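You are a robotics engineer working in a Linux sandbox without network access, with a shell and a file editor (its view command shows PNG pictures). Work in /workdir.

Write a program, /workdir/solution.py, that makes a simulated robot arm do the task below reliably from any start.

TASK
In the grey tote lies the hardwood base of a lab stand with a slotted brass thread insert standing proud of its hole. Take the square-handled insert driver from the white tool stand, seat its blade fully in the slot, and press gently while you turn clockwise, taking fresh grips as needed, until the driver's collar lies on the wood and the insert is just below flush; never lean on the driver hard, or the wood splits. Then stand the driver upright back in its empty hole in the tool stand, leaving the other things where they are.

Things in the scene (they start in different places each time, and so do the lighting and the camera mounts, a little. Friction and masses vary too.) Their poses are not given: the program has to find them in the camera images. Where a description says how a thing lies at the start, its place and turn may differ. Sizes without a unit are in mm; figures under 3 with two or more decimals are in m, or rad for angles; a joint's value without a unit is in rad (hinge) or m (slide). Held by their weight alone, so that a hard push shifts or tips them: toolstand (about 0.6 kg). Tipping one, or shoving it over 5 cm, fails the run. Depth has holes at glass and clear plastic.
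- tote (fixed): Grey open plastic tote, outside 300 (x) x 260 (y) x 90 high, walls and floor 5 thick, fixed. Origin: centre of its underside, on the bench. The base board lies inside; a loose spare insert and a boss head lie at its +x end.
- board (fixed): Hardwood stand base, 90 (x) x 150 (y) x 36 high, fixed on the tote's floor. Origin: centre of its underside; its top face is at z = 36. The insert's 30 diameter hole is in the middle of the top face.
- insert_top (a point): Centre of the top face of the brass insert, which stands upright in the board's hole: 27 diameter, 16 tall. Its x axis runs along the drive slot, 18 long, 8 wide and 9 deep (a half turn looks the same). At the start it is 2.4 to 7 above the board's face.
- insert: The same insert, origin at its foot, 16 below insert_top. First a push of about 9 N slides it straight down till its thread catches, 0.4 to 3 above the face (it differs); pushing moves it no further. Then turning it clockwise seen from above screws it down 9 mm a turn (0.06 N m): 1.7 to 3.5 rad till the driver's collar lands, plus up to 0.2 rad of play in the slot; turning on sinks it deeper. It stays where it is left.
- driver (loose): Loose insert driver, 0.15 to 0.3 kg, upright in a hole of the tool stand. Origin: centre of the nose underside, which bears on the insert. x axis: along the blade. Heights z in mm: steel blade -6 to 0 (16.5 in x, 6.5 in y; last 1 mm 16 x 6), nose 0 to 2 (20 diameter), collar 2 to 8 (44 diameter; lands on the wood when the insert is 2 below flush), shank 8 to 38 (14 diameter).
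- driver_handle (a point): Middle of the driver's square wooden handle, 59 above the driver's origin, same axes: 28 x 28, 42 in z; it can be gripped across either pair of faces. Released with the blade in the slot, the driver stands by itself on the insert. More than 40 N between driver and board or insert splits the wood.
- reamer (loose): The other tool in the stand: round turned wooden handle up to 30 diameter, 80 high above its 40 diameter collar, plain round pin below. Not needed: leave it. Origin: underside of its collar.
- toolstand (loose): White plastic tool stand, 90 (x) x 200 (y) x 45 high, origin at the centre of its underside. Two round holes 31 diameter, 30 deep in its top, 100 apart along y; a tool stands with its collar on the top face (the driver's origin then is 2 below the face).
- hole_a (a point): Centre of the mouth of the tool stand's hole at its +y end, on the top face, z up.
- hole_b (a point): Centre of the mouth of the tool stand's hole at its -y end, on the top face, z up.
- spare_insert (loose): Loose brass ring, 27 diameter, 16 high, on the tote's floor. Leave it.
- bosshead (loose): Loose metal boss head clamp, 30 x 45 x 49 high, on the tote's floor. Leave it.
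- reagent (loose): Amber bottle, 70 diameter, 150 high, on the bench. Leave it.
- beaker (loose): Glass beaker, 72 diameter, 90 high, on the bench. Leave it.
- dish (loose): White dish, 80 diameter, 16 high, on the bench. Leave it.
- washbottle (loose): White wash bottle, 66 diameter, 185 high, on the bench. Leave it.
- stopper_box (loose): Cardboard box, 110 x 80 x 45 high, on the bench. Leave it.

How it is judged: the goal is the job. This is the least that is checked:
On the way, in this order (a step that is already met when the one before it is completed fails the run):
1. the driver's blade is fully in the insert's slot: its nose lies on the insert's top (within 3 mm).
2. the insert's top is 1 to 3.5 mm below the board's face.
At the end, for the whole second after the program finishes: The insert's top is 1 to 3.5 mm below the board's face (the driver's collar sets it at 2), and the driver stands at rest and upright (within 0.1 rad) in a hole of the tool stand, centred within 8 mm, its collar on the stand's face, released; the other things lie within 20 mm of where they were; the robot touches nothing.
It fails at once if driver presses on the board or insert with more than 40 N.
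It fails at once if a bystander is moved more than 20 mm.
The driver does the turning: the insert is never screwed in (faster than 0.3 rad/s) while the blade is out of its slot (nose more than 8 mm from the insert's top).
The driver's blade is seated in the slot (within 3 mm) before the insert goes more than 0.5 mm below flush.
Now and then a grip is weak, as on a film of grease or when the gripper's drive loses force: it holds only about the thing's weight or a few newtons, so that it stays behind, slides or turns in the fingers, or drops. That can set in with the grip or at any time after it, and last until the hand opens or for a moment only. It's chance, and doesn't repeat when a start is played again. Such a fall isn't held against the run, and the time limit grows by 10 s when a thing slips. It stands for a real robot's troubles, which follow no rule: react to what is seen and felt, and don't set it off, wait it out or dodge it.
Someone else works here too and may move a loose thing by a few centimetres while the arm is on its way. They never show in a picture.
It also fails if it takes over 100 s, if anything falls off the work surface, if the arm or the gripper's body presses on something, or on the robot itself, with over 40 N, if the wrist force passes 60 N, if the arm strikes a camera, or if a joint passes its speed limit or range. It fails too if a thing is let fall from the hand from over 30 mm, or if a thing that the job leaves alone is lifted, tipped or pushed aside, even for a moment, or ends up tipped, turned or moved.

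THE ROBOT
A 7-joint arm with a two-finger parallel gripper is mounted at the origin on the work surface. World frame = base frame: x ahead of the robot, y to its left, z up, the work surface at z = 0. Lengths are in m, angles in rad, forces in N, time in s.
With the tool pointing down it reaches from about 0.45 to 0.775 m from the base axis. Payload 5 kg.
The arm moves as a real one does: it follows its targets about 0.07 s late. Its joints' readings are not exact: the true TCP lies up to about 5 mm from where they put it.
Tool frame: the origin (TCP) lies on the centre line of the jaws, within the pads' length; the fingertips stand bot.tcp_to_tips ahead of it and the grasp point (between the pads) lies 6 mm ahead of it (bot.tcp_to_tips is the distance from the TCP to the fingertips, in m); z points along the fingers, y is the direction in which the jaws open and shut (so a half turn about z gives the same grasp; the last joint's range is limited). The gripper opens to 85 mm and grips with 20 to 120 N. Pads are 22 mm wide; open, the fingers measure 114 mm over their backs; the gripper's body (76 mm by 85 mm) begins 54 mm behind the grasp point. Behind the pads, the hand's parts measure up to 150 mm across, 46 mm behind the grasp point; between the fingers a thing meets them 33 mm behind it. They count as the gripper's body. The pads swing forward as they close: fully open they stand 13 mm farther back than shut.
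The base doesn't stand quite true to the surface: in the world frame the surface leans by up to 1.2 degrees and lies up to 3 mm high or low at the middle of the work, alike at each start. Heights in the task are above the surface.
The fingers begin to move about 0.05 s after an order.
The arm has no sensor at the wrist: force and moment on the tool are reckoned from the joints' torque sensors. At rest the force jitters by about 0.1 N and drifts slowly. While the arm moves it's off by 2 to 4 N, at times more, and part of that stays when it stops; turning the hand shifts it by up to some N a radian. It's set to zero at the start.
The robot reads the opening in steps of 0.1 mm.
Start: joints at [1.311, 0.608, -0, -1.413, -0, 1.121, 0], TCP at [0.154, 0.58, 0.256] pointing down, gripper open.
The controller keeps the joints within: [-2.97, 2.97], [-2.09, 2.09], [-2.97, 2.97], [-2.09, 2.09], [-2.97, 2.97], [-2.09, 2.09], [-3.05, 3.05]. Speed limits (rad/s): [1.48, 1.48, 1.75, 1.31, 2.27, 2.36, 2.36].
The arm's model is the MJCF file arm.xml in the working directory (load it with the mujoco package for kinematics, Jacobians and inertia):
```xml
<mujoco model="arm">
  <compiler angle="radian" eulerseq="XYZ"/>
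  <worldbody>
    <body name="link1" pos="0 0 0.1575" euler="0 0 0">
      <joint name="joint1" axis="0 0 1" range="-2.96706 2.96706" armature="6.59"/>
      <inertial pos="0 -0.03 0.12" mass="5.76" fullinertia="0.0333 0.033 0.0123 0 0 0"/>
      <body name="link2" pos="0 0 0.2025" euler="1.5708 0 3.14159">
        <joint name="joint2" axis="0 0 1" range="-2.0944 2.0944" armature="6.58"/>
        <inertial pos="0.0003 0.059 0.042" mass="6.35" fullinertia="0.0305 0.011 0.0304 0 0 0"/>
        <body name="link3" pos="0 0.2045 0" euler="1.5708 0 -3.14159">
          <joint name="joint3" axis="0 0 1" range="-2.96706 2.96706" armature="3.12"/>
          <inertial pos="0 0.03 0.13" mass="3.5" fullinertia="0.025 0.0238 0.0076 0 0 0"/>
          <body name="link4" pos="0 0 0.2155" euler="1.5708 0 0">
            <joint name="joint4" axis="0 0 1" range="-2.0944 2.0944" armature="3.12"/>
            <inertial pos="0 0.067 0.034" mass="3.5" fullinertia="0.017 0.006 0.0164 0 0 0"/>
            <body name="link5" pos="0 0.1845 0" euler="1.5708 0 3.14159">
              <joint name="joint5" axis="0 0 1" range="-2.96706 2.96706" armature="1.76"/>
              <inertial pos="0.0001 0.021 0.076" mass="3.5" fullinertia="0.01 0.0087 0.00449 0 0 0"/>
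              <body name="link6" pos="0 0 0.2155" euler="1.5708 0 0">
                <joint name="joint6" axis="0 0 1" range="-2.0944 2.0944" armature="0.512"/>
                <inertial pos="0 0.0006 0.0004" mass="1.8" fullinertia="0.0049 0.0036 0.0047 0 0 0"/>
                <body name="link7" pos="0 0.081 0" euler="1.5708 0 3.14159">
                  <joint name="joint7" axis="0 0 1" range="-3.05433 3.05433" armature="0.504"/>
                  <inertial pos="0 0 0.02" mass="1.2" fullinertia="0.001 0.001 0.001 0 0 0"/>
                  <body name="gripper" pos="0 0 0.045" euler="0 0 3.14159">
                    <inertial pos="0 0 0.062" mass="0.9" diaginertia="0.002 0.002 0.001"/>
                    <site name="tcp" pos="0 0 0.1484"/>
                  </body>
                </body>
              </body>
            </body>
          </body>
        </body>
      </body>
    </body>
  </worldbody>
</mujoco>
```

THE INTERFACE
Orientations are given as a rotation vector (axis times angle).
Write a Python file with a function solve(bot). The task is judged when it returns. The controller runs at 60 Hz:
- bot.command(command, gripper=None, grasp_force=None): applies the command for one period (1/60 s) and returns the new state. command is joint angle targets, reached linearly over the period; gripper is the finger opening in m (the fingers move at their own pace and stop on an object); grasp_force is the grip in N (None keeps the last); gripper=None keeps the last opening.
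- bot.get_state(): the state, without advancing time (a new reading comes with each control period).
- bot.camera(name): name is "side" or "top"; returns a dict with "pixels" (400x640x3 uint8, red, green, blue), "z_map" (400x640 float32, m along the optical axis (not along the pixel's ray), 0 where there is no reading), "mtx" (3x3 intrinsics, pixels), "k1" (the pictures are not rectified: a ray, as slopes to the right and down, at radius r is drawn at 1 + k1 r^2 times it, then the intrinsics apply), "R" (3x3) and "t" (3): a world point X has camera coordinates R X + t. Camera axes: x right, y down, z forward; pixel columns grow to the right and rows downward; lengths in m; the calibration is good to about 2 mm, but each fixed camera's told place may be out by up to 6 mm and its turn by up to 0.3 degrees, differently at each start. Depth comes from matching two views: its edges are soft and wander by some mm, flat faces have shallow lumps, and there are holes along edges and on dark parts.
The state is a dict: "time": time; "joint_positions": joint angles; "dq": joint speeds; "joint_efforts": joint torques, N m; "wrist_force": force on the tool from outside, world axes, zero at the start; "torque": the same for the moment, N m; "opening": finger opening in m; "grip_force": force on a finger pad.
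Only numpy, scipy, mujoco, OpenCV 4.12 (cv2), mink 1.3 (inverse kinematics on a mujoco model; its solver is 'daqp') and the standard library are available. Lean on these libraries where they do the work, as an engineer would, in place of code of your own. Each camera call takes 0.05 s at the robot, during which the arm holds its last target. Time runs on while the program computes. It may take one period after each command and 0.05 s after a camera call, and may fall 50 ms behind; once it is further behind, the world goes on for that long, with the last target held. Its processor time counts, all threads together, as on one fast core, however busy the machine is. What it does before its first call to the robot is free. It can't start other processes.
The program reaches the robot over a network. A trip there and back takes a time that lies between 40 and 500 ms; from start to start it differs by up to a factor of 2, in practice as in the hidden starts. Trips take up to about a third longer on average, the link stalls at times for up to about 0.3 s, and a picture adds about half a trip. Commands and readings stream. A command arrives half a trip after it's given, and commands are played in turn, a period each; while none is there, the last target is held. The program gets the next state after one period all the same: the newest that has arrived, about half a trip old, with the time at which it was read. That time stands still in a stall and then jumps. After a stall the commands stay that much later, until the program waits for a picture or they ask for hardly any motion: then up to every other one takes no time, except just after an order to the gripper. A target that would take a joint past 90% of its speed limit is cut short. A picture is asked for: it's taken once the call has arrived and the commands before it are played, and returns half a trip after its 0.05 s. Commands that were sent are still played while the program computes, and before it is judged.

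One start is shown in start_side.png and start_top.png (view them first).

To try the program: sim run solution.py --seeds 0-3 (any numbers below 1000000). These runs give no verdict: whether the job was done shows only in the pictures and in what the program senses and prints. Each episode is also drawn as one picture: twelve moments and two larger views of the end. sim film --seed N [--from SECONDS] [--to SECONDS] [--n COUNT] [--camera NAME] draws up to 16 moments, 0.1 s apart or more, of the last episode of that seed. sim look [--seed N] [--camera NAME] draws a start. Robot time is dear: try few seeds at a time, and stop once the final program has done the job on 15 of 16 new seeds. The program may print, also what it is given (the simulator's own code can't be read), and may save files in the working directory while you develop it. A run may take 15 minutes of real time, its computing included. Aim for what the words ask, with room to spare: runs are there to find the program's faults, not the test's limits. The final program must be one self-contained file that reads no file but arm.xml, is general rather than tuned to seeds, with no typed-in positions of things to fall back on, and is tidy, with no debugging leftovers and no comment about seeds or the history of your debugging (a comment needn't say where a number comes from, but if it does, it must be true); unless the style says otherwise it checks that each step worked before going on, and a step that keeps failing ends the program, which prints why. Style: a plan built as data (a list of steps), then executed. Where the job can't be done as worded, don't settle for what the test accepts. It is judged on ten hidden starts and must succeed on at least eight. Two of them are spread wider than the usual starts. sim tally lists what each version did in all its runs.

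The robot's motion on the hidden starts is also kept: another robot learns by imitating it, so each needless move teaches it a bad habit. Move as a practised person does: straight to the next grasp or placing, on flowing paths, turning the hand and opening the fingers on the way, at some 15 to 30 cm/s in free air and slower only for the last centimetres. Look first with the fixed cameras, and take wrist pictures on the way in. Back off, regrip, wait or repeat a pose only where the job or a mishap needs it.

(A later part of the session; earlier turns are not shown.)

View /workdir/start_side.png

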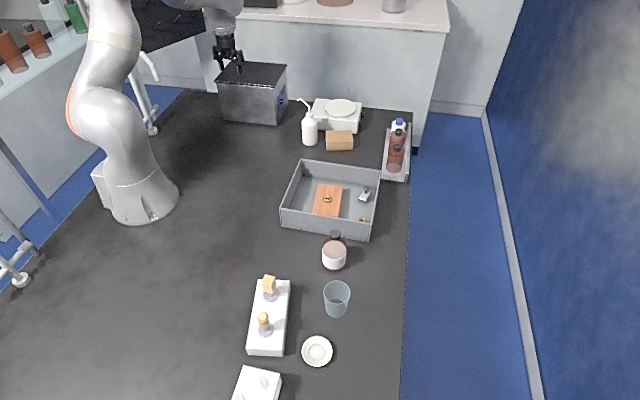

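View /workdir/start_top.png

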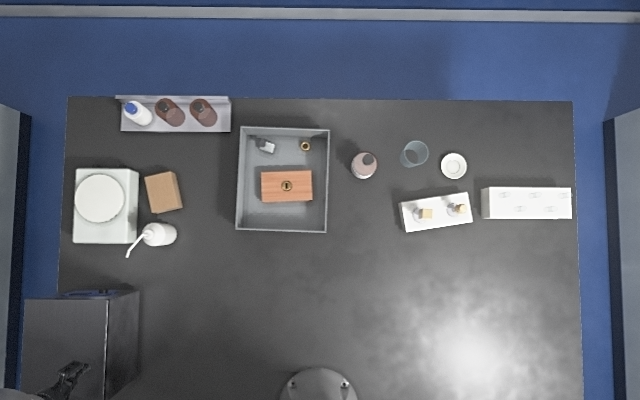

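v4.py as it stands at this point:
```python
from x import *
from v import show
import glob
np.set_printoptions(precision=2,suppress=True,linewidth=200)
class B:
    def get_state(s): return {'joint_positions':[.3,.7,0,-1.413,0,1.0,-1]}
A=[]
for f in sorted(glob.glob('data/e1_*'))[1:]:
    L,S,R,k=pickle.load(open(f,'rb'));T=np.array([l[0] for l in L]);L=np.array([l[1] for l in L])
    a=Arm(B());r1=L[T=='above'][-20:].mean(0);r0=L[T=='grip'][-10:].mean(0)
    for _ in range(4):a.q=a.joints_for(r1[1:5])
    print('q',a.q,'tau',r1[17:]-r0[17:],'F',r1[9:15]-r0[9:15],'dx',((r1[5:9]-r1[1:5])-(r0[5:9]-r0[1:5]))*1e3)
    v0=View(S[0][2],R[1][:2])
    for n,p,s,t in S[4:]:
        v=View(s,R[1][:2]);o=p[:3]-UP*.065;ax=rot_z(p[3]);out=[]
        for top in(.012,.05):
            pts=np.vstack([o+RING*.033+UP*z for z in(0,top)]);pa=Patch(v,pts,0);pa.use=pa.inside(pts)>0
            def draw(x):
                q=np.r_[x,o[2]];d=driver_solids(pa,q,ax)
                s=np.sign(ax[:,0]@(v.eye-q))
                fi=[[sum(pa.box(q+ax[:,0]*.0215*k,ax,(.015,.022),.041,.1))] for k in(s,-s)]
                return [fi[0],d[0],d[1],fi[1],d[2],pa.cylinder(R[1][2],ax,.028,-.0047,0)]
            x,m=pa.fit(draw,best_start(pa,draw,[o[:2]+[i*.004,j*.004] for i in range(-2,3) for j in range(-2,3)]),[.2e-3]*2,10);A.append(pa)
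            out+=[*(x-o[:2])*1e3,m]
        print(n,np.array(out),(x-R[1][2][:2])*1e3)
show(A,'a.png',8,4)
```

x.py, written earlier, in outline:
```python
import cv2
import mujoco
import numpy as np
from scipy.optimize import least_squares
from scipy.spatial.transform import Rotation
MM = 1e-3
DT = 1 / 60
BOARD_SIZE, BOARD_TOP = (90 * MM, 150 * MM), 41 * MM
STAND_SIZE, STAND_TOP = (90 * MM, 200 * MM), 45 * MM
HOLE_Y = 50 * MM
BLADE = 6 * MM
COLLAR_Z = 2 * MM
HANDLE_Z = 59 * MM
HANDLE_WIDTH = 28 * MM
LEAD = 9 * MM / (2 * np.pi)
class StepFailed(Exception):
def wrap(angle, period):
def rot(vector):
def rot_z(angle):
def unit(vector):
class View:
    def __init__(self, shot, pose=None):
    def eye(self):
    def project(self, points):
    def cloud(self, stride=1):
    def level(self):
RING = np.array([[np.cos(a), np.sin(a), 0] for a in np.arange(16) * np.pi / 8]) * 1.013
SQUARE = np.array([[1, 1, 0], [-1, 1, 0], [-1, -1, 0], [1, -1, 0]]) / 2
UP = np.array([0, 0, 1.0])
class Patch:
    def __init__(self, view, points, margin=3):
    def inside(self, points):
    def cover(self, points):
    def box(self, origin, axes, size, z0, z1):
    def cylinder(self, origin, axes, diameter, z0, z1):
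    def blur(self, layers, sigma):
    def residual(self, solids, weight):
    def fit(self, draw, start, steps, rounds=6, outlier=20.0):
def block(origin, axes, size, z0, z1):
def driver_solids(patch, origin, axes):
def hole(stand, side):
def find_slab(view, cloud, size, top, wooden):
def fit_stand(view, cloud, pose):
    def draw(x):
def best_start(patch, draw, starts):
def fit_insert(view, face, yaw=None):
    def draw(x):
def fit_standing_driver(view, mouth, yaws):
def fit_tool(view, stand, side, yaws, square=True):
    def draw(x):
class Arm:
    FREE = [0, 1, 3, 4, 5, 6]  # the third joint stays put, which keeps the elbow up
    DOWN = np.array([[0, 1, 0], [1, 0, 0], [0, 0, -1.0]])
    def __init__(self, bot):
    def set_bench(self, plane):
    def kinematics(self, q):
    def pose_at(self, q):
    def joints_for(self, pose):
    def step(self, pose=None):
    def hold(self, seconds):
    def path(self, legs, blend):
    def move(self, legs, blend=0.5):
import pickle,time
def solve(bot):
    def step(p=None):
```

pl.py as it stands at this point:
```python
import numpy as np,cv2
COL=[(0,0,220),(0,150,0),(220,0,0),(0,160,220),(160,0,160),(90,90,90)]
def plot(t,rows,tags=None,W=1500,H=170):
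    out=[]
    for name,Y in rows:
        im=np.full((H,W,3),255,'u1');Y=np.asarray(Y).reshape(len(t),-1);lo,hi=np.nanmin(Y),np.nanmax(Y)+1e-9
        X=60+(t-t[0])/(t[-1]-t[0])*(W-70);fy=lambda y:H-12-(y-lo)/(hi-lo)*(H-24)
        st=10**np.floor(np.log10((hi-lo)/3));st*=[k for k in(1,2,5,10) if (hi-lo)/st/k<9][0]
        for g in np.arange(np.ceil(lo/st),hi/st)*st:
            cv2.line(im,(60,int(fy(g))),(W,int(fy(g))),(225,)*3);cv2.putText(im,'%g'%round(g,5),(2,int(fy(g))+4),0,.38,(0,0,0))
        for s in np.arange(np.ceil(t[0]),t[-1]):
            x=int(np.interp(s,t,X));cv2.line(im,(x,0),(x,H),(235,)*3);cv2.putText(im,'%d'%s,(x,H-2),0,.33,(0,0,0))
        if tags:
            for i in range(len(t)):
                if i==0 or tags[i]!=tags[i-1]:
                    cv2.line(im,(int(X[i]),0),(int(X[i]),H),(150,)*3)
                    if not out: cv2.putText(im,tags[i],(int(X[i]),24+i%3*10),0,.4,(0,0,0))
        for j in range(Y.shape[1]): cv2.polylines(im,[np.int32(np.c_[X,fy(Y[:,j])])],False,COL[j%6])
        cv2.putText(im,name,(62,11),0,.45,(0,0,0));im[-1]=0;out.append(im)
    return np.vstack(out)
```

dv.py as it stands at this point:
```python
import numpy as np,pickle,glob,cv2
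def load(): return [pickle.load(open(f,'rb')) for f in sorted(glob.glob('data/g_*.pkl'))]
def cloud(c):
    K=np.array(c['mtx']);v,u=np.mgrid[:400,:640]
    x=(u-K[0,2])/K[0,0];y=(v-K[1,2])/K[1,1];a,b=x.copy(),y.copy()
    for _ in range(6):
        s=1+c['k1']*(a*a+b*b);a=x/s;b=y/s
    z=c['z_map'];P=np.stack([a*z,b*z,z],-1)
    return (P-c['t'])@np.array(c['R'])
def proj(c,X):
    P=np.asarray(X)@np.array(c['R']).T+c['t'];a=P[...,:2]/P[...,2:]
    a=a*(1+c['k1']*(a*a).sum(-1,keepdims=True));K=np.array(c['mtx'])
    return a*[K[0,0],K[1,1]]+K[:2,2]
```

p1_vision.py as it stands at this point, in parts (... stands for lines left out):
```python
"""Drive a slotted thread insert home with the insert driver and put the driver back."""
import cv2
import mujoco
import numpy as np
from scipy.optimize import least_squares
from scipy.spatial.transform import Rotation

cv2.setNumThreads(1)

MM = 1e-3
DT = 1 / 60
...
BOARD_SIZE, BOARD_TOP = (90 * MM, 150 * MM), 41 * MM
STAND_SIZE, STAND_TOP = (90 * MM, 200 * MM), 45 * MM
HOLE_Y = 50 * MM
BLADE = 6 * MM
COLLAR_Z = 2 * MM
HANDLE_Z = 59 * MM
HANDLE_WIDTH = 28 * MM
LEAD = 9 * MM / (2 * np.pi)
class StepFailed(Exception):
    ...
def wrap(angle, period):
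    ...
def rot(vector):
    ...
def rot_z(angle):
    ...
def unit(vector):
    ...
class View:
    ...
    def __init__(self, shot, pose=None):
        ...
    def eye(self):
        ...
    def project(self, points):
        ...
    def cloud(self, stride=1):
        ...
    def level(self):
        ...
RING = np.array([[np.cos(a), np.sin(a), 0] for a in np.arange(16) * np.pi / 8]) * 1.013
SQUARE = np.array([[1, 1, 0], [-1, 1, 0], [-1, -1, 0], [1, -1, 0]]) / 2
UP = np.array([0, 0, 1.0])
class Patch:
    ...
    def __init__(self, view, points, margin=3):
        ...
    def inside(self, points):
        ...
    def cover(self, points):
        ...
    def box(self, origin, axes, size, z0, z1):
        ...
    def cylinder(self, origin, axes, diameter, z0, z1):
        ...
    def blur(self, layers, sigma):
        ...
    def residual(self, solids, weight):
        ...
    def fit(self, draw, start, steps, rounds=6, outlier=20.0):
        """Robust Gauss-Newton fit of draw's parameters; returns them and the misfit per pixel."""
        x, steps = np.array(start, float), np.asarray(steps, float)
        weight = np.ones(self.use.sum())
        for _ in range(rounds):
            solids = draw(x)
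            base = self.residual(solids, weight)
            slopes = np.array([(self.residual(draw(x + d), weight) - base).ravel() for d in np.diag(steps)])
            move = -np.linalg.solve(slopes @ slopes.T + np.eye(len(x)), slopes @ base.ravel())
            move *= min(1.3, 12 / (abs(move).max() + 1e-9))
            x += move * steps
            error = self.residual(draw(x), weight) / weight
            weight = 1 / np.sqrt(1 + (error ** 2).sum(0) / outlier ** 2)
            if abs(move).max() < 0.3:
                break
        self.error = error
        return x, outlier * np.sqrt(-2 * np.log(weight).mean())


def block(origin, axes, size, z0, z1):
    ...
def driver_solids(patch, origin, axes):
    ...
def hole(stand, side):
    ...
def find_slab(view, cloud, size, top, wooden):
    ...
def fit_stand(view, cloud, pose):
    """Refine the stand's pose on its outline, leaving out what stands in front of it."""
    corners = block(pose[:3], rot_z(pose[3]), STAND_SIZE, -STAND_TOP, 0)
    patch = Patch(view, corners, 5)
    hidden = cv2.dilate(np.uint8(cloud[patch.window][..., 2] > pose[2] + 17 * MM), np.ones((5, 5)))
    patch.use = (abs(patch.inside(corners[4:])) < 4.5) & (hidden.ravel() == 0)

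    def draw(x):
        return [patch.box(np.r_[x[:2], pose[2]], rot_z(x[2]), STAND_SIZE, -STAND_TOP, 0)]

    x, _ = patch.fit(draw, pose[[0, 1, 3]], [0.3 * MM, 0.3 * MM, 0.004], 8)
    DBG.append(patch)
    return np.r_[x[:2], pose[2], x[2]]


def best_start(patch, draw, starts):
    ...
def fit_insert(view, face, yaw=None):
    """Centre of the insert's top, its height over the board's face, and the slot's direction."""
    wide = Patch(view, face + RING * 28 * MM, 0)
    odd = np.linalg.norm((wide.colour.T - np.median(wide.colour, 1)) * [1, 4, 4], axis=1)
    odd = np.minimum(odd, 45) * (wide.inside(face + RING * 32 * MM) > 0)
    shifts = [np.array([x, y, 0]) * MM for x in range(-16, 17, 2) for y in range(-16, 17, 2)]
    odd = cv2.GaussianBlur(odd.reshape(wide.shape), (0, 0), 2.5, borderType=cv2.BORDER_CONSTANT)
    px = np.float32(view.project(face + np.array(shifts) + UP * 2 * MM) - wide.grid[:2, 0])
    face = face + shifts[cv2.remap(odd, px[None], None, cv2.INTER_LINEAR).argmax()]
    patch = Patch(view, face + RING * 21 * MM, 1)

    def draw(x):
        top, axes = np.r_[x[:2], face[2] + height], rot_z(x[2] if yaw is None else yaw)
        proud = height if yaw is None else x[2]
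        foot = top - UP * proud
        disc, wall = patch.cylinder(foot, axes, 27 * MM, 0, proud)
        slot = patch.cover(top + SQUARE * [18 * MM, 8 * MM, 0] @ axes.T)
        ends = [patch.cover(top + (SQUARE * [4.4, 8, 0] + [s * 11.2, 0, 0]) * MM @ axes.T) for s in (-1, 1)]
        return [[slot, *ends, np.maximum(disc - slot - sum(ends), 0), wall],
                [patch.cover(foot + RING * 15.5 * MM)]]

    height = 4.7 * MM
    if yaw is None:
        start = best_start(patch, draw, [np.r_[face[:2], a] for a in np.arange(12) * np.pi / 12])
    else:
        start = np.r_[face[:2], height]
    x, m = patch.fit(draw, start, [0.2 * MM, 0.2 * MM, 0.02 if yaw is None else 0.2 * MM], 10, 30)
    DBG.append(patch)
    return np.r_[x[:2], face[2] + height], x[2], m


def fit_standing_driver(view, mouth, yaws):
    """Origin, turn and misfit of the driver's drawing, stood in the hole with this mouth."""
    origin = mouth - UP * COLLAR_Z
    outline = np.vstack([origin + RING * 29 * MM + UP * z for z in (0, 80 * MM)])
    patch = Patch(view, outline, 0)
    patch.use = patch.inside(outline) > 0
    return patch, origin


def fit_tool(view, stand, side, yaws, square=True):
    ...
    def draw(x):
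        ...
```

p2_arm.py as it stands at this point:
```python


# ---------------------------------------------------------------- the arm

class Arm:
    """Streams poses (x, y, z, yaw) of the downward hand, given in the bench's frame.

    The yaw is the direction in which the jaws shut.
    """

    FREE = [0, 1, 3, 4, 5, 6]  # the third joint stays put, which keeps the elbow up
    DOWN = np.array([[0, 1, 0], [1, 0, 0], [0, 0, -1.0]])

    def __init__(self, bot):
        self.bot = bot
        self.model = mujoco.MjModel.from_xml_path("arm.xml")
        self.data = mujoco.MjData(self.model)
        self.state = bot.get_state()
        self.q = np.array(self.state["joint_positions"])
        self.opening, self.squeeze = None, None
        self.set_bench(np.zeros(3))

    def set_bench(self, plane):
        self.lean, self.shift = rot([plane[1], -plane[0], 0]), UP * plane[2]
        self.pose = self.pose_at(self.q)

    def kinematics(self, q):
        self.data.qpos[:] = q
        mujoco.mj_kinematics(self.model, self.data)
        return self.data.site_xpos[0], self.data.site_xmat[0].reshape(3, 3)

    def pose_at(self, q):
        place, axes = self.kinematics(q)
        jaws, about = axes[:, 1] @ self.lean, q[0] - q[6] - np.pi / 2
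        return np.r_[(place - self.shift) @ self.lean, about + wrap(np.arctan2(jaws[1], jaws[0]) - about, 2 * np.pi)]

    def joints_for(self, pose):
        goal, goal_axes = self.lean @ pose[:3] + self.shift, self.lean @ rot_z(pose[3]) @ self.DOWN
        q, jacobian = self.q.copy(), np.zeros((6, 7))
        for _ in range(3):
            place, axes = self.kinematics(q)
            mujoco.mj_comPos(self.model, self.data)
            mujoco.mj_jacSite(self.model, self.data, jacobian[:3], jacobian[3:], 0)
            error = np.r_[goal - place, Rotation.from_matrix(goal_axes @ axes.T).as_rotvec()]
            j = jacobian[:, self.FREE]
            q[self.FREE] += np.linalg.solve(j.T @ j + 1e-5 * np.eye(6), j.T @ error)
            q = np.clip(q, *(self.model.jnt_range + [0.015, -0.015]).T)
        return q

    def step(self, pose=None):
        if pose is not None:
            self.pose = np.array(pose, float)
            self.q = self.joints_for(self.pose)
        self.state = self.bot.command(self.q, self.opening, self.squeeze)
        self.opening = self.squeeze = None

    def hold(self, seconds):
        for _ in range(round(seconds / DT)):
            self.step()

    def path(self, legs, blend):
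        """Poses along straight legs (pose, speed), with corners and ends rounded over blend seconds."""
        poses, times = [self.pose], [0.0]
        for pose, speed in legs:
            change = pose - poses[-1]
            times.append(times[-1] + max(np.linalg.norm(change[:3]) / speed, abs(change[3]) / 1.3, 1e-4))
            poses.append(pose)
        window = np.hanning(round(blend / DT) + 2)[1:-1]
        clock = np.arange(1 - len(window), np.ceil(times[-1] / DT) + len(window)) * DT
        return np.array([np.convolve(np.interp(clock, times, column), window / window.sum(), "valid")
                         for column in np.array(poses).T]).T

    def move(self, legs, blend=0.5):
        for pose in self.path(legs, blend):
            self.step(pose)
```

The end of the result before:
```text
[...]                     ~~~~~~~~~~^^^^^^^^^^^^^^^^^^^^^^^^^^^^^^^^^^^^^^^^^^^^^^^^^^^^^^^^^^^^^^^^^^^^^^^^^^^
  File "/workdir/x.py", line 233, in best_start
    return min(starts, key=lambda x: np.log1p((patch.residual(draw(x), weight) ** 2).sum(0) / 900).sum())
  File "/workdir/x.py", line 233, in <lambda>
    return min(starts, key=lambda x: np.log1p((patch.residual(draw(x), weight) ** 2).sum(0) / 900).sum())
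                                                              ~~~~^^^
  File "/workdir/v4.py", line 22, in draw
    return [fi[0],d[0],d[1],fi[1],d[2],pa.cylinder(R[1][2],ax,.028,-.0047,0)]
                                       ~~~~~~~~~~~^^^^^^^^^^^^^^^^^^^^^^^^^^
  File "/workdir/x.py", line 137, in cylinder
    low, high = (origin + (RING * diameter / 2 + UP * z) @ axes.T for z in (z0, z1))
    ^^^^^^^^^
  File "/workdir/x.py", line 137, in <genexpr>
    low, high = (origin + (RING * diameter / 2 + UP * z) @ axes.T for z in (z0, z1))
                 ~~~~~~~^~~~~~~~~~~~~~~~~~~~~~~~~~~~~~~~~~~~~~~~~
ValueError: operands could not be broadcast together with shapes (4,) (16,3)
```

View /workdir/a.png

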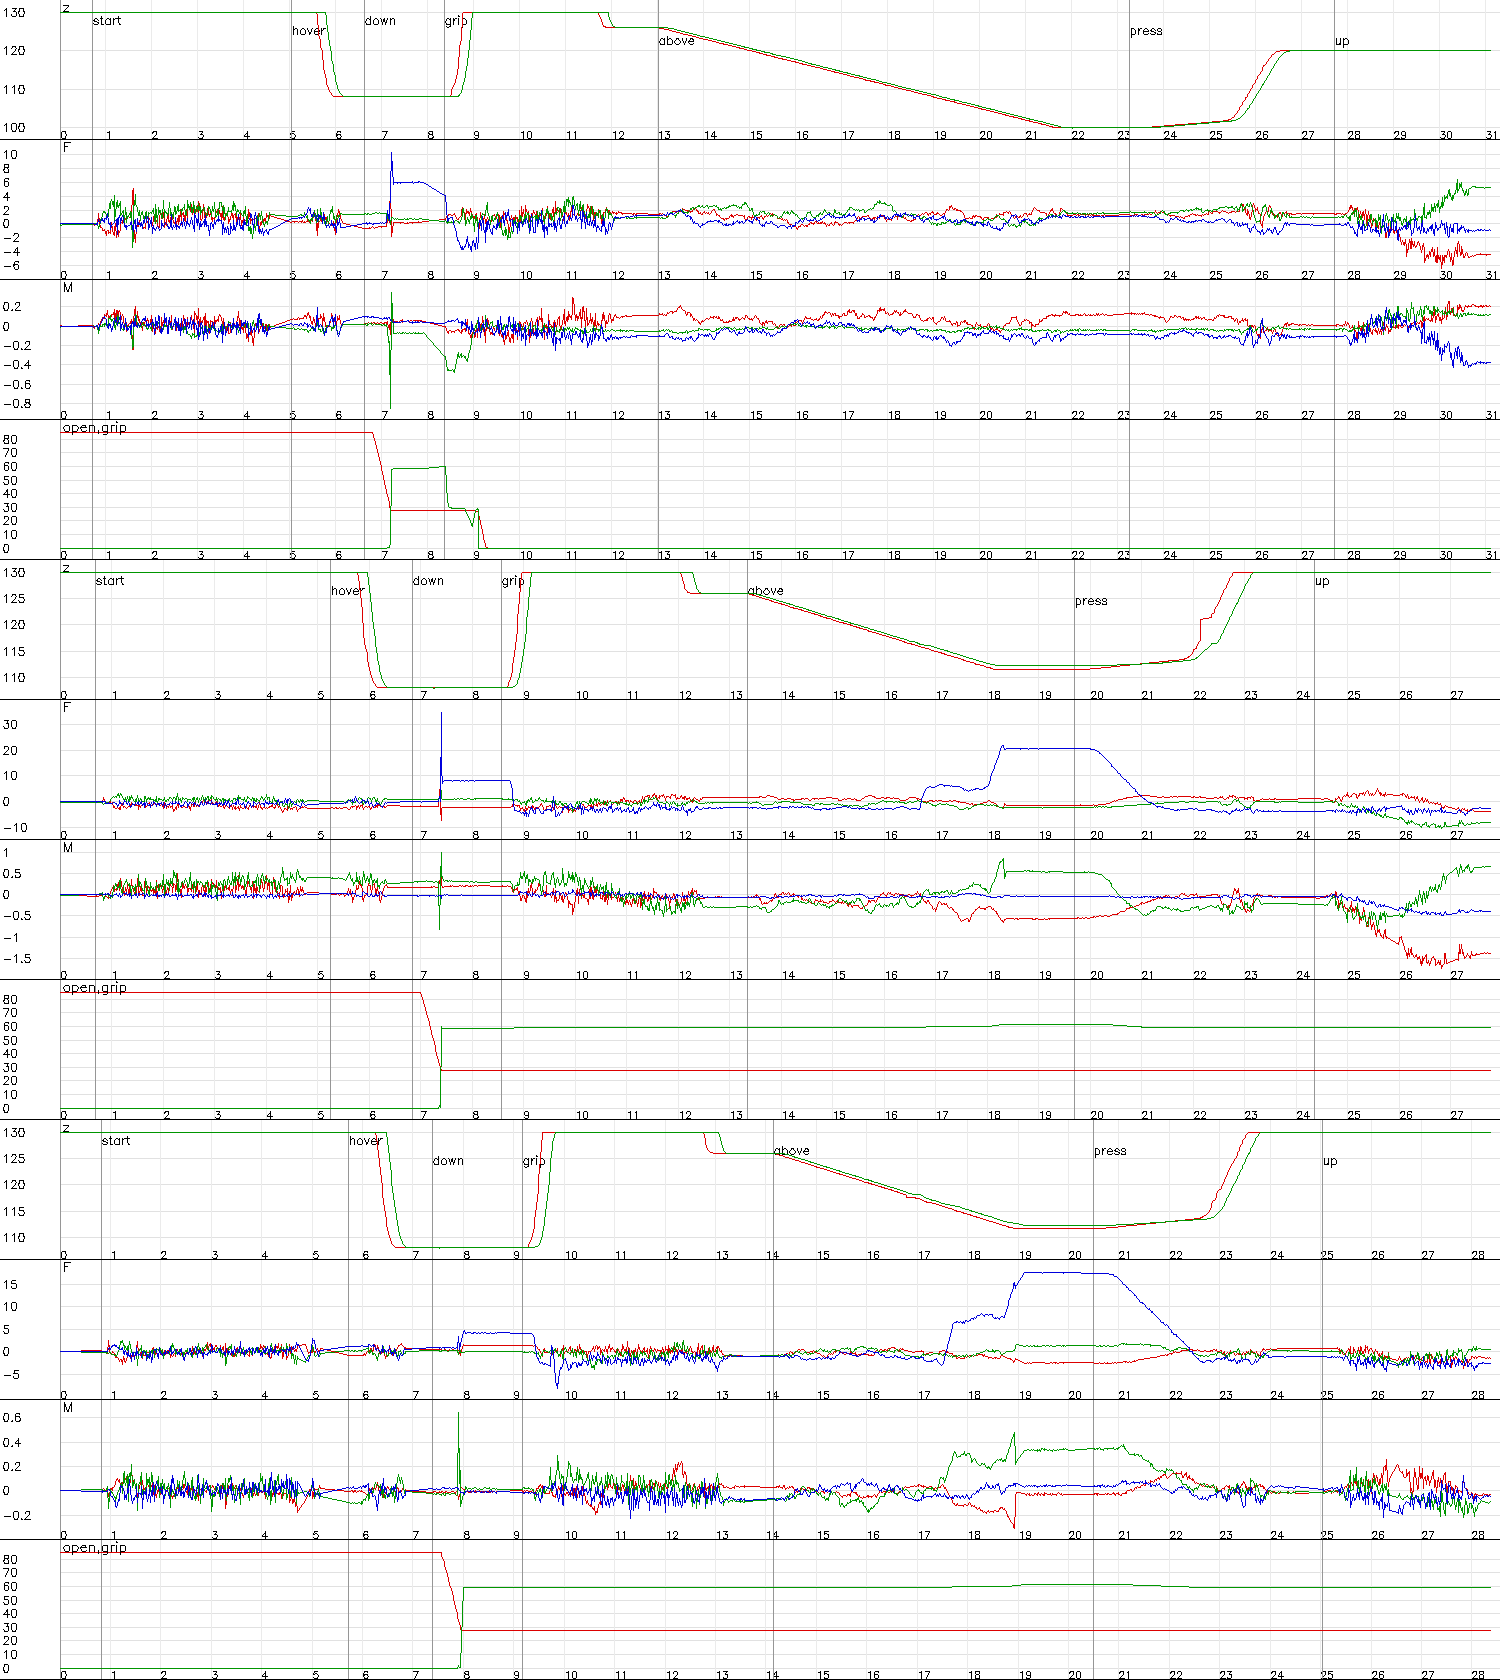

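```bash
cd /workdir; export OMP_NUM_THREADS=1 OPENBLAS_NUM_THREADS=1; sed -i 's/R\[1\]\[2\]/R[1][3]/g' v4.py; rm a.png; python v4.py
```

View /workdir/a.png

```text
q [ 0.32  0.8   0.   -1.49 -0.    0.85 -0.51] tau [ 0.45 12.01  0.54 -4.95  0.26 -1.27  0.03] F [-3.12 -1.9  22.85 -0.52  0.83  0.03] dx [ 0.39  0.12  0.74 -0.01]
above [-9.28 -2.06 16.86 -8.92 -2.13 18.6 ] [-5.14  0.02]
press [-8.83 -0.34 16.62 -8.75 -0.45 16.65] [-4.97  1.69]
up [-9.03 -1.3  16.   -8.88 -1.4  18.22] [-5.1   0.75]
turned [-4.58  3.02 16.87 -4.22  2.88 17.52] [-0.44  5.03]
q [ 0.31  0.81  0.   -1.49 -0.    0.85 -1.25] tau [-1.67 10.08 -1.39 -5.22 -0.15 -0.41  0.11] F [-1.54  2.26 18.49 -0.06  0.43  0.11] dx [0.42 0.21 0.66 0.04]
above [-0.05  3.83 16.72 -0.28  3.49 16.53] [1.56 0.01]
press [ 1.07  4.92 20.2   1.13  3.78 18.59] [2.98 0.3 ]
up [ 0.13  4.42 19.55 -0.39  3.34 18.54] [ 1.45 -0.14]
turned [ 0.29 11.49 17.64  0.07 11.65 17.48] [1.92 8.17]
```

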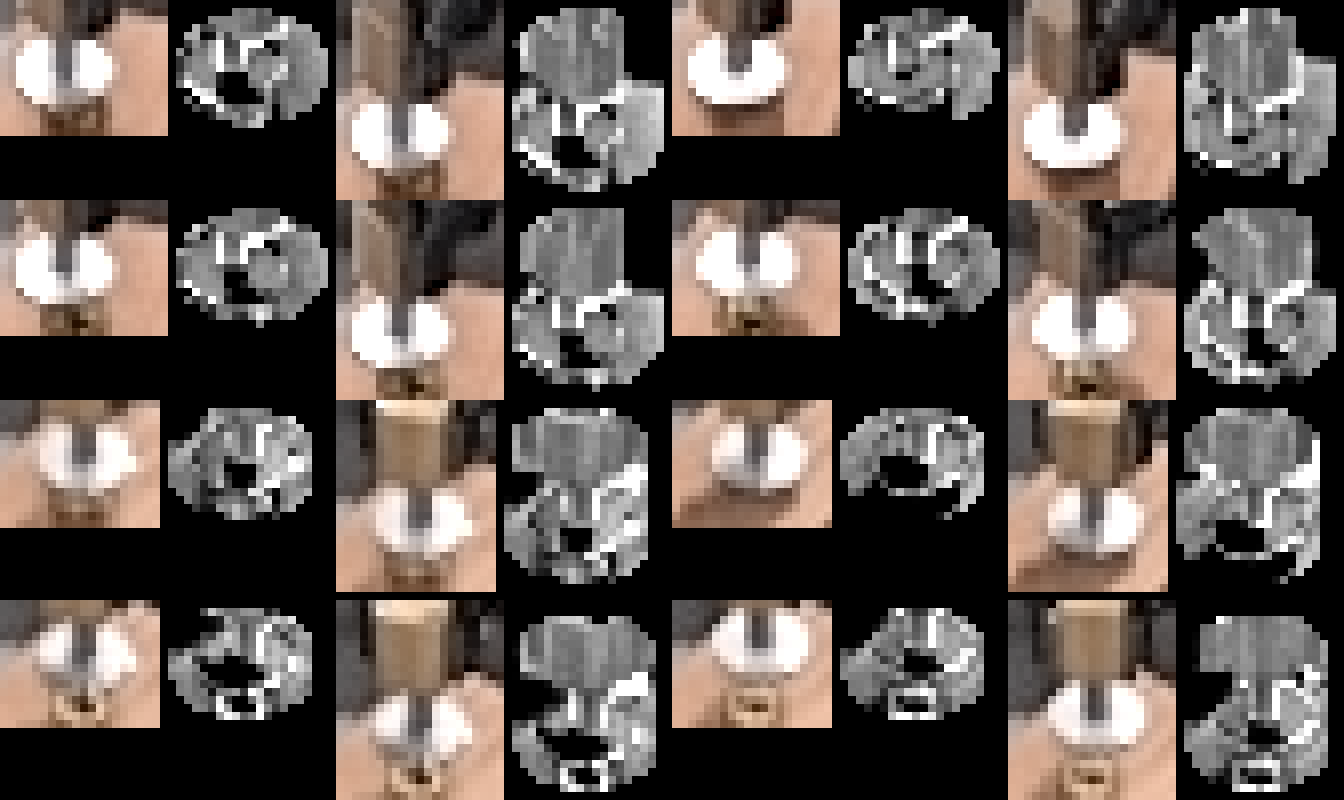

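```bash
cd /workdir; export OMP_NUM_THREADS=1 OPENBLAS_NUM_THREADS=1
python - <<'E'
s=open('p1_vision.py').read()
s=s[:s.index('def fit_standing_driver')]
s=s.replace("    DBG.append(patch)\n","").replace("        self.error = error\n","")
s=s.replace("import cv2\n","from collections import namedtuple\n\nimport cv2\n",1)
s+='''def around_driver(view, origin, radius, top):
    outline = np.vstack([origin + RING * radius + UP * z for z in (0, top)])
    patch = Patch(view, outline, 0)
    patch.use = patch.inside(outline) > 0
    return patch


def fit_standing_driver(view, stand, side):
    """Pose and misfit of the driver's drawing, stood in one of the stand's holes."""
    origin = hole(stand, side) - UP * COLLAR_Z
    patch = around_driver(view, origin, 30 * MM, 80 * MM)
    behind = [patch.box(stand[:3], rot_z(stand[3]), STAND_SIZE, -STAND_TOP, 0)]

    def draw(x):
        return driver_solids(patch, np.r_[x[:2], origin[2]], rot_z(x[2])) + behind

    start = best_start(patch, draw, [np.r_[origin[:2], yaw] for yaw in np.arange(6) * np.pi / 12])
    x, misfit = patch.fit(draw, start, [0.2 * MM, 0.2 * MM, 0.02], 8)
    return np.r_[x[:2], origin[2], stand[3] + wrap(x[2] - stand[3], np.pi / 2)], misfit


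def fit_held_driver(view, empty, pose):
    """Where the held driver's origin is seen, if it is at the pose's height; empty shows the background."""
    axes = rot_z(pose[3])
    near = np.sign(axes[:, 0] @ (view.eye - pose[:3]))

    def draw(x):
        origin = np.r_[x, pose[2]]
        handle, shank, collar = driver_solids(patch, origin, axes)
        front, back = ([patch.cover(block(origin + axes[:, 0] * side * 19 * MM, axes, (10 * MM, 22 * MM), 43 * MM, 0.1))]
                       for side in (near, -near))
        return [front, handle, shank, back, collar, backdrop]

    x = pose[:2]
    for radius, reach in ((42 * MM, 3), (30 * MM, 0)):
        patch = around_driver(view, np.r_[x, pose[2]], radius, 40 * MM)
        before = empty.ycc[patch.window].reshape(-1, 3).T
        light, red = (before[0] / 255) ** 2, (before[1] - before[2]) / 60
        backdrop = [light, red, 1 - light - red]
        span = np.arange(-reach, reach + 1) * 5 * MM
        start = best_start(patch, draw, [x + [a, b] for a in span for b in span])
        x, _ = patch.fit(draw, start, [0.2 * MM] * 2, 3 if reach else 8)
    return np.r_[x, pose[2]]


def track_stand(view, stand):
    """The stand's pose now, searched for around its last one; the hand may hide part of it."""
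    cloud, cell = view.cloud(), 2.5 * MM
    height = cloud[..., 2] - stand[2]
    votes = np.float32(abs(height) < 7 * MM) - np.float32(height < -10 * MM)
    span = np.arange(-76, 77) * cell
    grid = np.stack([*np.meshgrid(span, span), np.zeros((len(span),) * 2)], -1)
    votes = cv2.remap(votes, np.float32(view.project(stand[:3] + grid)), None, cv2.INTER_LINEAR)
    size = tuple(round(side / cell) + 1 for side in STAND_SIZE)
    best, pose = 0.3, None
    for turn in np.arange(-12, 13) * 0.05:
        turned = cv2.warpAffine(votes, cv2.getRotationMatrix2D((76, 76), np.degrees(stand[3] + turn), 1), votes.shape)
        _, score, _, (u, v) = cv2.minMaxLoc(cv2.blur(turned, size, borderType=cv2.BORDER_CONSTANT))
        if score > best:
            best, pose = score, stand + np.r_[rot_z(stand[3] + turn) @ grid[v, u], turn]
    if pose is None:
        raise StepFailed("the tool stand is not near where it was")
    return fit_stand(view, cloud, pose)
'''
open('p1_vision.py','w').write(s)
E
cat > p2_arm.py <<'E'


# ---------------------------------------------------------------- the arm

def hand_axes(pose):
    return rot_z(pose[3]) @ rot([pose[4], 0, 0])


def pose_of(place, z, yaw, pitch=0.0):
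    return np.array([place[0], place[1], z, yaw, pitch])


class Arm:
    """Streams poses (x, y, z, yaw, pitch) in the bench's frame.

    The place is that of the driver's origin when it is held; `grip` leads from there to the TCP.
    The jaws shut along the yaw, and the pitch tips the hand about that direction from straight down.
    """

    FREE = [0, 1, 3, 4, 5, 6]  # the third joint stays put, which keeps the elbow up
    DOWN = np.array([[0, 1, 0], [1, 0, 0], [0, 0, -1.0]])
    STIFFNESS = np.array([11000, 11000, 11000, 11000, 5000, 5000, 5000.0])  # of the joint servos, N m/rad
    CENTRED = UP * (HANDLE_Z + 6 * MM)

    def __init__(self, bot):
        self.model = mujoco.MjModel.from_xml_path("arm.xml")
        self.data = mujoco.MjData(self.model)
        self.bot, self.state = bot, bot.get_state()
        self.q = np.array(self.state["joint_positions"])
        self.opening, self.squeeze, self.guard = None, None, None
        self.grip, self.push = self.CENTRED, 0.0
        self.set_bench(np.zeros(3))

    def set_bench(self, plane):
        self.lean, self.shift = rot([plane[1], -plane[0], 0]), UP * plane[2]
        self.set_grip(self.grip)

    def set_grip(self, grip):
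        self.grip = np.array(grip)
        self.pose, self.at = self.pose_at(self.q), self.pose_at(self.state["joint_positions"])

    @property
    def time(self):
        return self.state["time"]

    def kinematics(self, q):
        """Place of the driver's origin, axes of the hand and their Jacobian, in the bench's frame."""
        self.data.qpos[:] = q
        mujoco.mj_kinematics(self.model, self.data)
        mujoco.mj_comPos(self.model, self.data)
        axes = self.data.site_xmat[0].reshape(3, 3) @ self.DOWN
        place = self.data.site_xpos[0] - axes @ self.grip
        jacobian = np.zeros((2, 3, 7))
        mujoco.mj_jac(self.model, self.data, *jacobian, place, self.model.site_bodyid[0])
        return (place - self.shift) @ self.lean, self.lean.T @ axes, (self.lean.T @ jacobian).reshape(6, 7)

    def pose_at(self, q):
        place, axes, _ = self.kinematics(q)
        about = q[0] - q[6] - np.pi / 2
        yaw = about + wrap(np.arctan2(axes[1, 0], axes[0, 0]) - about, 2 * np.pi)
        return np.r_[place, yaw, np.arctan2(axes[2, 1], axes[2, 2])]

    def joints_for(self, pose, q):
        """Joint angles near q for a pose, the Jacobian there and how far the pose is missed."""
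        q, goal_axes = q.copy(), hand_axes(pose)
        for _ in range(3):
            place, axes, jacobian = self.kinematics(q)
            error = np.r_[pose[:3] - place, Rotation.from_matrix(goal_axes @ axes.T).as_rotvec()]
            j = jacobian[:, self.FREE]
            q[self.FREE] += np.linalg.solve(j.T @ j + 1e-5 * np.eye(6), j.T @ error)
            q = np.clip(q, *(self.model.jnt_range + [0.015, -0.015]).T)
        return q, jacobian, np.linalg.norm(error)

    def step(self, pose=None, push=None):
        """One period. The joints aim past the pose by as much as they yield to a downward push."""
        if pose is not None:
            self.pose = np.array(pose, float)
        if push is not None:
            self.push += np.clip(push - self.push, -1.5, 1.5)
        self.q, jacobian, _ = self.joints_for(self.pose, self.q)
        self.state = self.bot.command(self.q - jacobian[2] * self.push / self.STIFFNESS, self.opening, self.squeeze)
        self.opening = self.squeeze = None
        self.at = self.pose_at(self.state["joint_positions"])
        if self.guard:
            self.guard()

    def hold(self, seconds, until=lambda: False):
        for _ in range(round(seconds / DT)):
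            if until():
                return True
            self.step()
        return False

    def arrive(self, within):
        self.hold(1.5, lambda: np.linalg.norm(self.at[:3] - self.pose[:3]) < within)

    def path(self, legs, blend):
        """Poses along straight legs (pose, speed), with corners and ends rounded over blend seconds."""
        poses, times = [self.pose], [0.0]
        for pose, speed in legs:
            change = pose - poses[-1]
            times.append(times[-1] + max(np.linalg.norm(change[:3]) / speed, *abs(change[3:]) / [1.3, 0.7], 1e-4))
            poses.append(pose)
        window = np.hanning(round(blend / DT) + 2)[1:-1]
        clock = np.arange(1 - len(window), np.ceil(times[-1] / DT) + len(window)) * DT
        return np.array([np.convolve(np.interp(clock, times, column), window / window.sum(), "valid")
                         for column in np.array(poses).T]).T

    def move(self, legs, blend=0.5):
        for pose in self.path(legs, blend):
            self.step(pose, 0.0)

    def lean_on(self, place, yaw, push, sink=0.0, lead=1.0 * MM):
        """One period in contact. Aiming close to where the hand is bounds the force, whatever the delay."""
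        aside = place[:2] - self.at[:2]
        aside *= min(1, lead / (np.linalg.norm(aside) + 1e-9))
        self.step(pose_of(self.at[:2] + aside, self.at[2] - sink, yaw, self.pose[4]), push)
E
cat > p3_job.py <<'E'


# ---------------------------------------------------------------- the job

OPEN = 62 * MM
GRIP_FORCE = 70.0
FAST, NEAR = 0.3, 0.15
CARRY_Z = 0.17


class Job:
    def __init__(self, bot):
        self.bot, self.arm = bot, Arm(bot)

    def look(self, name="side"):
        self.arm.arrive(1.5 * MM)
        first = self.first[name]
        return View(self.bot.camera(name), (first.R, first.t))

    def load(self):
        return self.arm.state["wrist_force"] - self.tare

    def survey(self):
        top, side = (View(self.bot.camera(name)).level() for name in ("top", "side"))
        self.first = {"top": top, "side": side}
        cloud = top.cloud()
        board = find_slab(top, cloud, BOARD_SIZE, BOARD_TOP, wooden=True)
        stand = find_slab(top, cloud, STAND_SIZE, STAND_TOP, wooden=False)
        if board is None or stand is None:
            raise StepFailed("the board or the tool stand is not in sight")
        stands = [fit_stand(top, cloud, stand), track_stand(side, stand)]
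        self.stand = np.mean(stands, 0)
        for view, seen in zip((top, side), stands):
            view.t = view.t + view.R @ (seen - self.stand)[:3]
        plane = (top.plane + side.plane) / 2
        middle = plane @ [*(board + stand)[:2] / 2, 1]
        self.arm.set_bench(plane + UP * (np.clip(middle, -3 * MM, 3 * MM) - middle))
        above, self.slot, _ = fit_insert(top, (board + self.stand - stands[0])[:3])
        self.insert_seen, self.proud, _ = fit_insert(side, above * [1, 1, 0] + UP * BOARD_TOP, self.slot)
        self.insert = (above + self.insert_seen) / 2
        fits = {s: [fit_standing_driver(view, self.stand, s) for view in (top, side)] for s in (1, -1)}
        self.side = min(fits, key=lambda s: sum(misfit for _, misfit in fits[s]))
        self.driver = np.mean([pose for pose, _ in fits[self.side]], 0)

    def travel(self, goal, height):
        """Up, round the base at this height or more, and down to the goal, in one sweep."""
        start = self.arm.pose
        legs = [(pose_of(start, max(start[2], height - 0.04), *start[3:]), NEAR)]
        length = np.linalg.norm(goal[:2] - start[:2])
        ramp = min(0.05 / (length + 1e-6), 0.4)
        inner = min(np.hypot(*start[:2]), np.hypot(*goal[:2]), 0.46)
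        for share in np.linspace(ramp, 1 - ramp, 12):
            pose = start + (goal - start) * share
            pose[:2] *= max(1, inner / np.hypot(*pose[:2]))
            pose[2] = height
            legs.append((pose, FAST))
        self.arm.move(legs + [(pose_of(goal, max(goal[2], height - 0.04), *goal[3:]), FAST), (goal, NEAR)])

    def close(self):
        arm = self.arm
        arm.squeeze = 20.0
        for opening in np.arange(arm.state["opening"], 24 * MM, -0.07 * DT):
            arm.opening = opening
            arm.step()
        arm.hold(0.1)
        arm.opening, arm.squeeze = 0.0, GRIP_FORCE
        arm.hold(1.0, lambda: arm.state["grip_force"] > 0.85 * GRIP_FORCE)

    def take(self):
        arm = self.arm
        arm.opening = OPEN
        self.travel(pose_of(self.driver, self.driver[2] + 62 * MM, self.driver[3]), arm.pose[2])
        view = self.look()
        stand = track_stand(view, self.stand)
        seen, m = fit_standing_driver(view, stand, self.side)
        print('stand moved', (stand - self.stand) * 1e3, 'driver', (seen - self.driver) * 1e3, m)
        if np.linalg.norm(seen[:2] - self.driver[:2]) > 3 * MM:
            self.stand, self.driver = stand, seen
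        arm.move([(pose_of(self.driver, arm.pose[2] - 8 * MM, self.driver[3]), 0.1), (np.r_[self.driver, 0], 0.1)], 0.35)
        self.close()

    def carry(self):
        yaw = self.arm.pose[3] + wrap(self.slot - self.arm.pose[3], np.pi)
        self.travel(pose_of(self.insert, BOARD_TOP + BLADE + 20 * MM, yaw), CARRY_Z)

    def sink(self, place, yaw, firm=14.0, seconds=8.0):
        arm, touched, count = self.arm, None, 0
        for _ in range(round(seconds / DT)):
            arm.lean_on(place, yaw, 14.0, 0.45 * MM)
            if touched is None and self.load()[2] > 5:
                touched = arm.at[2]
            count = count + 1 if self.load()[2] > firm else 0
            if count > 2:
                return touched
        raise StepFailed("the driver met nothing firm")

    def seat(self):
        arm = self.arm
        view = self.look()
        seen = fit_held_driver(view, self.first["side"], arm.pose + np.r_[(self.insert_seen - self.insert), 0, 0])
        self.tare = arm.state["wrist_force"]
        self.sight_error = seen - arm.pose[:3]
        aim, yaw = self.insert_seen - self.sight_error, arm.pose[3]
        arm.move([(pose_of(aim, BOARD_TOP + BLADE + 9.5 * MM, yaw), 0.04)], 0.3)
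        arm.arrive(0.8 * MM)
        touched = self.sink(aim, yaw)
        for _ in range(20):
            arm.lean_on(aim, yaw, 8.0)
        rest = arm.at[2]
        along = unit((aim - view.eye)[:2])
        across = np.array([along[1], -along[0]])
        print('touch %.1f rest %.1f proud %.1f' % ((touched - BOARD_TOP) * 1e3, (rest - BOARD_TOP) * 1e3, self.proud * 1e3), 'sight', self.sight_error * 1e3, 'slot', yaw)
        if rest > BOARD_TOP + 3.8 * MM:
            goal = aim[:2].copy()
            for a, b in [(3, 0), (-4, 0), (-4, 1.2), (5, 1.2), (5, -1.2), (-5, -1.2), (-5, 2.4), (5, 2.4), (5, -2.4), (-5, -2.4)]:
                corner = aim[:2] + (along * a + across * b) * MM
                while np.linalg.norm(corner - goal) > 0.1 * MM and arm.at[2] > rest - 0.4 * MM:
                    goal += unit(corner - goal) * 3.5 * MM * DT
                    arm.lean_on(goal, yaw, 8.0, np.clip(7 - self.load()[2], 0, 7) * 0.06 * MM)
            if arm.at[2] > rest - 0.4 * MM:
                raise StepFailed("no slot")
            found = arm.at[:2]
            for t in np.arange(0, 6, DT):
                stuck = np.clip(self.load()[2] / 10, 0, 1)
                arm.lean_on(found + stuck * 0.8 * MM * np.array([np.cos(7 * t), np.sin(7 * t)]), yaw + stuck * 0.05 * np.sin(4 * t), 8.0, np.clip(10 - self.load()[2], 0, 10) * 0.065 * MM)
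                if arm.at[2] < rest - 2 * MM:
                    break
            self.sink(arm.at, yaw)
        print('seated %.1f' % ((arm.at[2] - BOARD_TOP) * 1e3), 'along/across', np.array([along, across]) @ (arm.at[:2] - aim[:2]) * 1e3)

    def screw(self):
        arm = self.arm
        yaw, rate, trail = arm.pose[3], 0.0, []
        while arm.q[6] < 2.95:
            rate = min(rate + 2 * DT, 0.7)
            yaw -= rate * DT
            arm.lean_on(arm.at, yaw, 9.0, LEAD * min(arm.at[3] - yaw, 0.15))
            trail.append(np.r_[arm.at[:3] + hand_axes(arm.at) @ (arm.grip - arm.CENTRED), arm.at[3]])
            T = np.array(trail)
            side = np.c_[-np.sin(T[:, 3]), np.cos(T[:, 3])]
            side -= side.mean(0)
            arm.set_grip(arm.CENTRED + [0, (side * (T[:, :2] - T[:, :2].mean(0))).sum() / ((side ** 2).sum() + 0.5), 0])
            recent = T[T[:, 3] < T[-1, 3] + 0.25]
            if T[0, 3] - T[-1, 3] > 1 and recent[0, 2] - recent[-1, 2] < 0.3 * LEAD * 0.25:
                break
        print('turned %.2f sank %.2f z %.1f' % (T[0, 3] - yaw, (T[0, 2] - T[-1, 2]) * 1e3, (T[-1, 2] - BOARD_TOP) * 1e3), arm.grip * 1e3)
        for _ in range(10):
            arm.lean_on(arm.at, yaw, 0.0)

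    def put_back(self):
        arm = self.arm
        yaw = arm.pose[3] + wrap(self.stand[3] - arm.pose[3], np.pi)
        mouth = hole(self.stand, self.side)
        self.travel(pose_of(mouth, STAND_TOP + 0.1, yaw), CARRY_Z)
        view = self.look()
        stand = track_stand(view, self.stand)
        print('stand moved', (stand - self.stand) * 1e3)
        mouth = hole(stand, self.side) - rot_z(self.driver[3]) @ (arm.grip - arm.CENTRED)
        self.tare = arm.state["wrist_force"]
        arm.move([(pose_of(mouth, arm.pose[2], yaw), 0.1), (pose_of(mouth, STAND_TOP + 0.012, yaw), NEAR), (pose_of(mouth, STAND_TOP + 0.002, yaw), 0.02)], 0.35)
        arm.arrive(0.8 * MM)
        self.sink(mouth, yaw, 5.0)
        print('down at', arm.at[2] * 1e3)
        arm.opening = OPEN
        arm.step(pose_of(mouth, arm.at[2], yaw), 0.0)
        arm.hold(1.0, lambda: arm.state["opening"] > 45 * MM)
        arm.move([(arm.pose + [0, 0, 0.07, 0, 0], NEAR)])
        view = self.look()
        stand = track_stand(view, stand)
        seen, m = fit_standing_driver(view, stand, self.side)
        print('final', (seen[:3] - hole(stand, self.side)) * 1e3, m)


def solve(bot):
    job = Job(bot)
    for s in (Job.survey, Job.take, Job.carry, Job.seat, Job.screw, Job.put_back):
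        s(job)
E
cat > p9_dev.py <<'E'

import pickle as _p, sys as _s, time as _t
np.set_printoptions(precision=1,suppress=True)
_solve=solve
class _Rec:
    def __init__(s,b): s.b=b;s.L=[];s.S=[];s.tcp_to_tips=b.tcp_to_tips
    def get_state(s): return s.b.get_state()
    def tag(s):
        f=_s._getframe();n=[]
        while f:
            if f.f_code.co_qualname.startswith('Job.'): n.append(f.f_code.co_name);s.job=f.f_locals.get('self')
            f=f.f_back
        return '/'.join(n[::-1][:2])
    def command(s,q,g=None,f=None):
        tag=s.tag();a=s.job.arm
        if HOOK: g,f=HOOK(s,tag,g,f)
        r=s.b.command(q,g,f)
        s.L.append((tag,np.r_[r['time'],a.pose[:4],a.pose_at(r['joint_positions'])[:4],r['wrist_force'],r['torque'],r['opening'],r['grip_force'],r['joint_efforts'],q,r['joint_positions']]));return r
    def camera(s,n):
        c=s.b.camera(n);s.S.append((s.tag(),n,s.job.arm.pose.copy(),c));return c
HOOK=None
def solve(bot):
    r=_Rec(bot)
    try: _solve(r)
    finally:
        n='data/r_%d.pkl'%(_t.time()*1000%1e8);print(n)
        J={k:v for k,v in vars(r.job).items() if isinstance(v,(np.ndarray,float,int))};J['cams']={k:(v.R,v.t) for k,v in getattr(r.job,'first',{}).items()}
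        _p.dump((r.L,r.S,J),open(n,'wb'))
E
cat > mk.sh <<'E'
cat p1_vision.py p2_arm.py p3_job.py > solution.py; cat solution.py p9_dev.py > x.py; python -c "import x"
E
cat > tr.py <<'E'
import sys,pickle
from pl import *
def rd(n):
    L,S,J=pickle.load(open('data/r_%s.pkl'%n,'rb'));return np.array([l[0] for l in L]),np.array([l[1] for l in L]),S,J
if __name__=='__main__':
  A=[]
  for n in sys.argv[2:]:
    T,L,S,J=rd(n);m=np.array([any(t.startswith(k) for k in sys.argv[1].split(',')) for t in T]);T=list(T[m]);L=L[m];c=np.median(L,0)
    A.append(plot(L[:,0],[('z',L[:,[3,7]]*1e3-41),('xy',(L[:,[1,2,5,6]]-c[[1,2,1,2]])*1e3),('yaw',L[:,[4,8]]),('F',L[:,9:12]),('open,grip',L[:,15:17]*[1e3,1])],T,H=150))
  cv2.imwrite('a.png',np.vstack(A))
E
sh mk.sh; python - <<'E'
from solution import *
from dv import load
class B:
    def __init__(s,d): s.d=d;s.s=dict(d['s'])
    def get_state(s): return s.s
    def camera(s,n): return s.d['f'][n=='side'][1]
    def command(s,q,*a): s.s['joint_positions']=q;return s.s
np.set_printoptions(precision=1,suppress=True)
for d in load():
    j=Job(B(d));j.survey();print(j.side,j.driver*1e3);j.take();j.carry()
try: j.seat()
except StepFailed as e: print(e)
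j.screw()
try: j.put_back()
except StepFailed as e: print(e)
E
```

```text
1 [ 501.2 -154.3   43.   -46.8]
stand moved [ 0.  -0.   0.   1.5] driver [0.3 0.7 0.  6.4] 12.689320318148955
1 [ 437.9 -173.7   43.  -149.5]
stand moved [-0.   0.   0.  -0.8] driver [ -0.2  -0.    0.  -43.5] 12.293847486275915
1 [ 377.9 -240.    43.    28.8]
stand moved [-0.  -0.3  0.  -1.3] driver [-0.3  0.4  0.  28.2] 14.017413231402747
-1 [ 607.9 -316.8   43.   249.9]
stand moved [-0.2  0.   0.   2.7] driver [0.6 0.2 0.  9.6] 13.256747805641979
-1 [ 491.3 -213.6   43.    -8.2]
stand moved [-0.4  0.1  0.   1.4] driver [-0.7  0.6  0.  48.4] 13.62970173963106
1 [ 549.9 -295.4   43.   410.7]
stand moved [-0.  -0.1  0.   2.8] driver [-0.4 -0.1  0.   4.5] 14.224800900966398
the driver met nothing firm
turned 3.80 sank 102.07 z -569.7 [ 0.  1. 65.]
stand moved [-0.  -0.1  0.   2.8]
the driver met nothing firm
```

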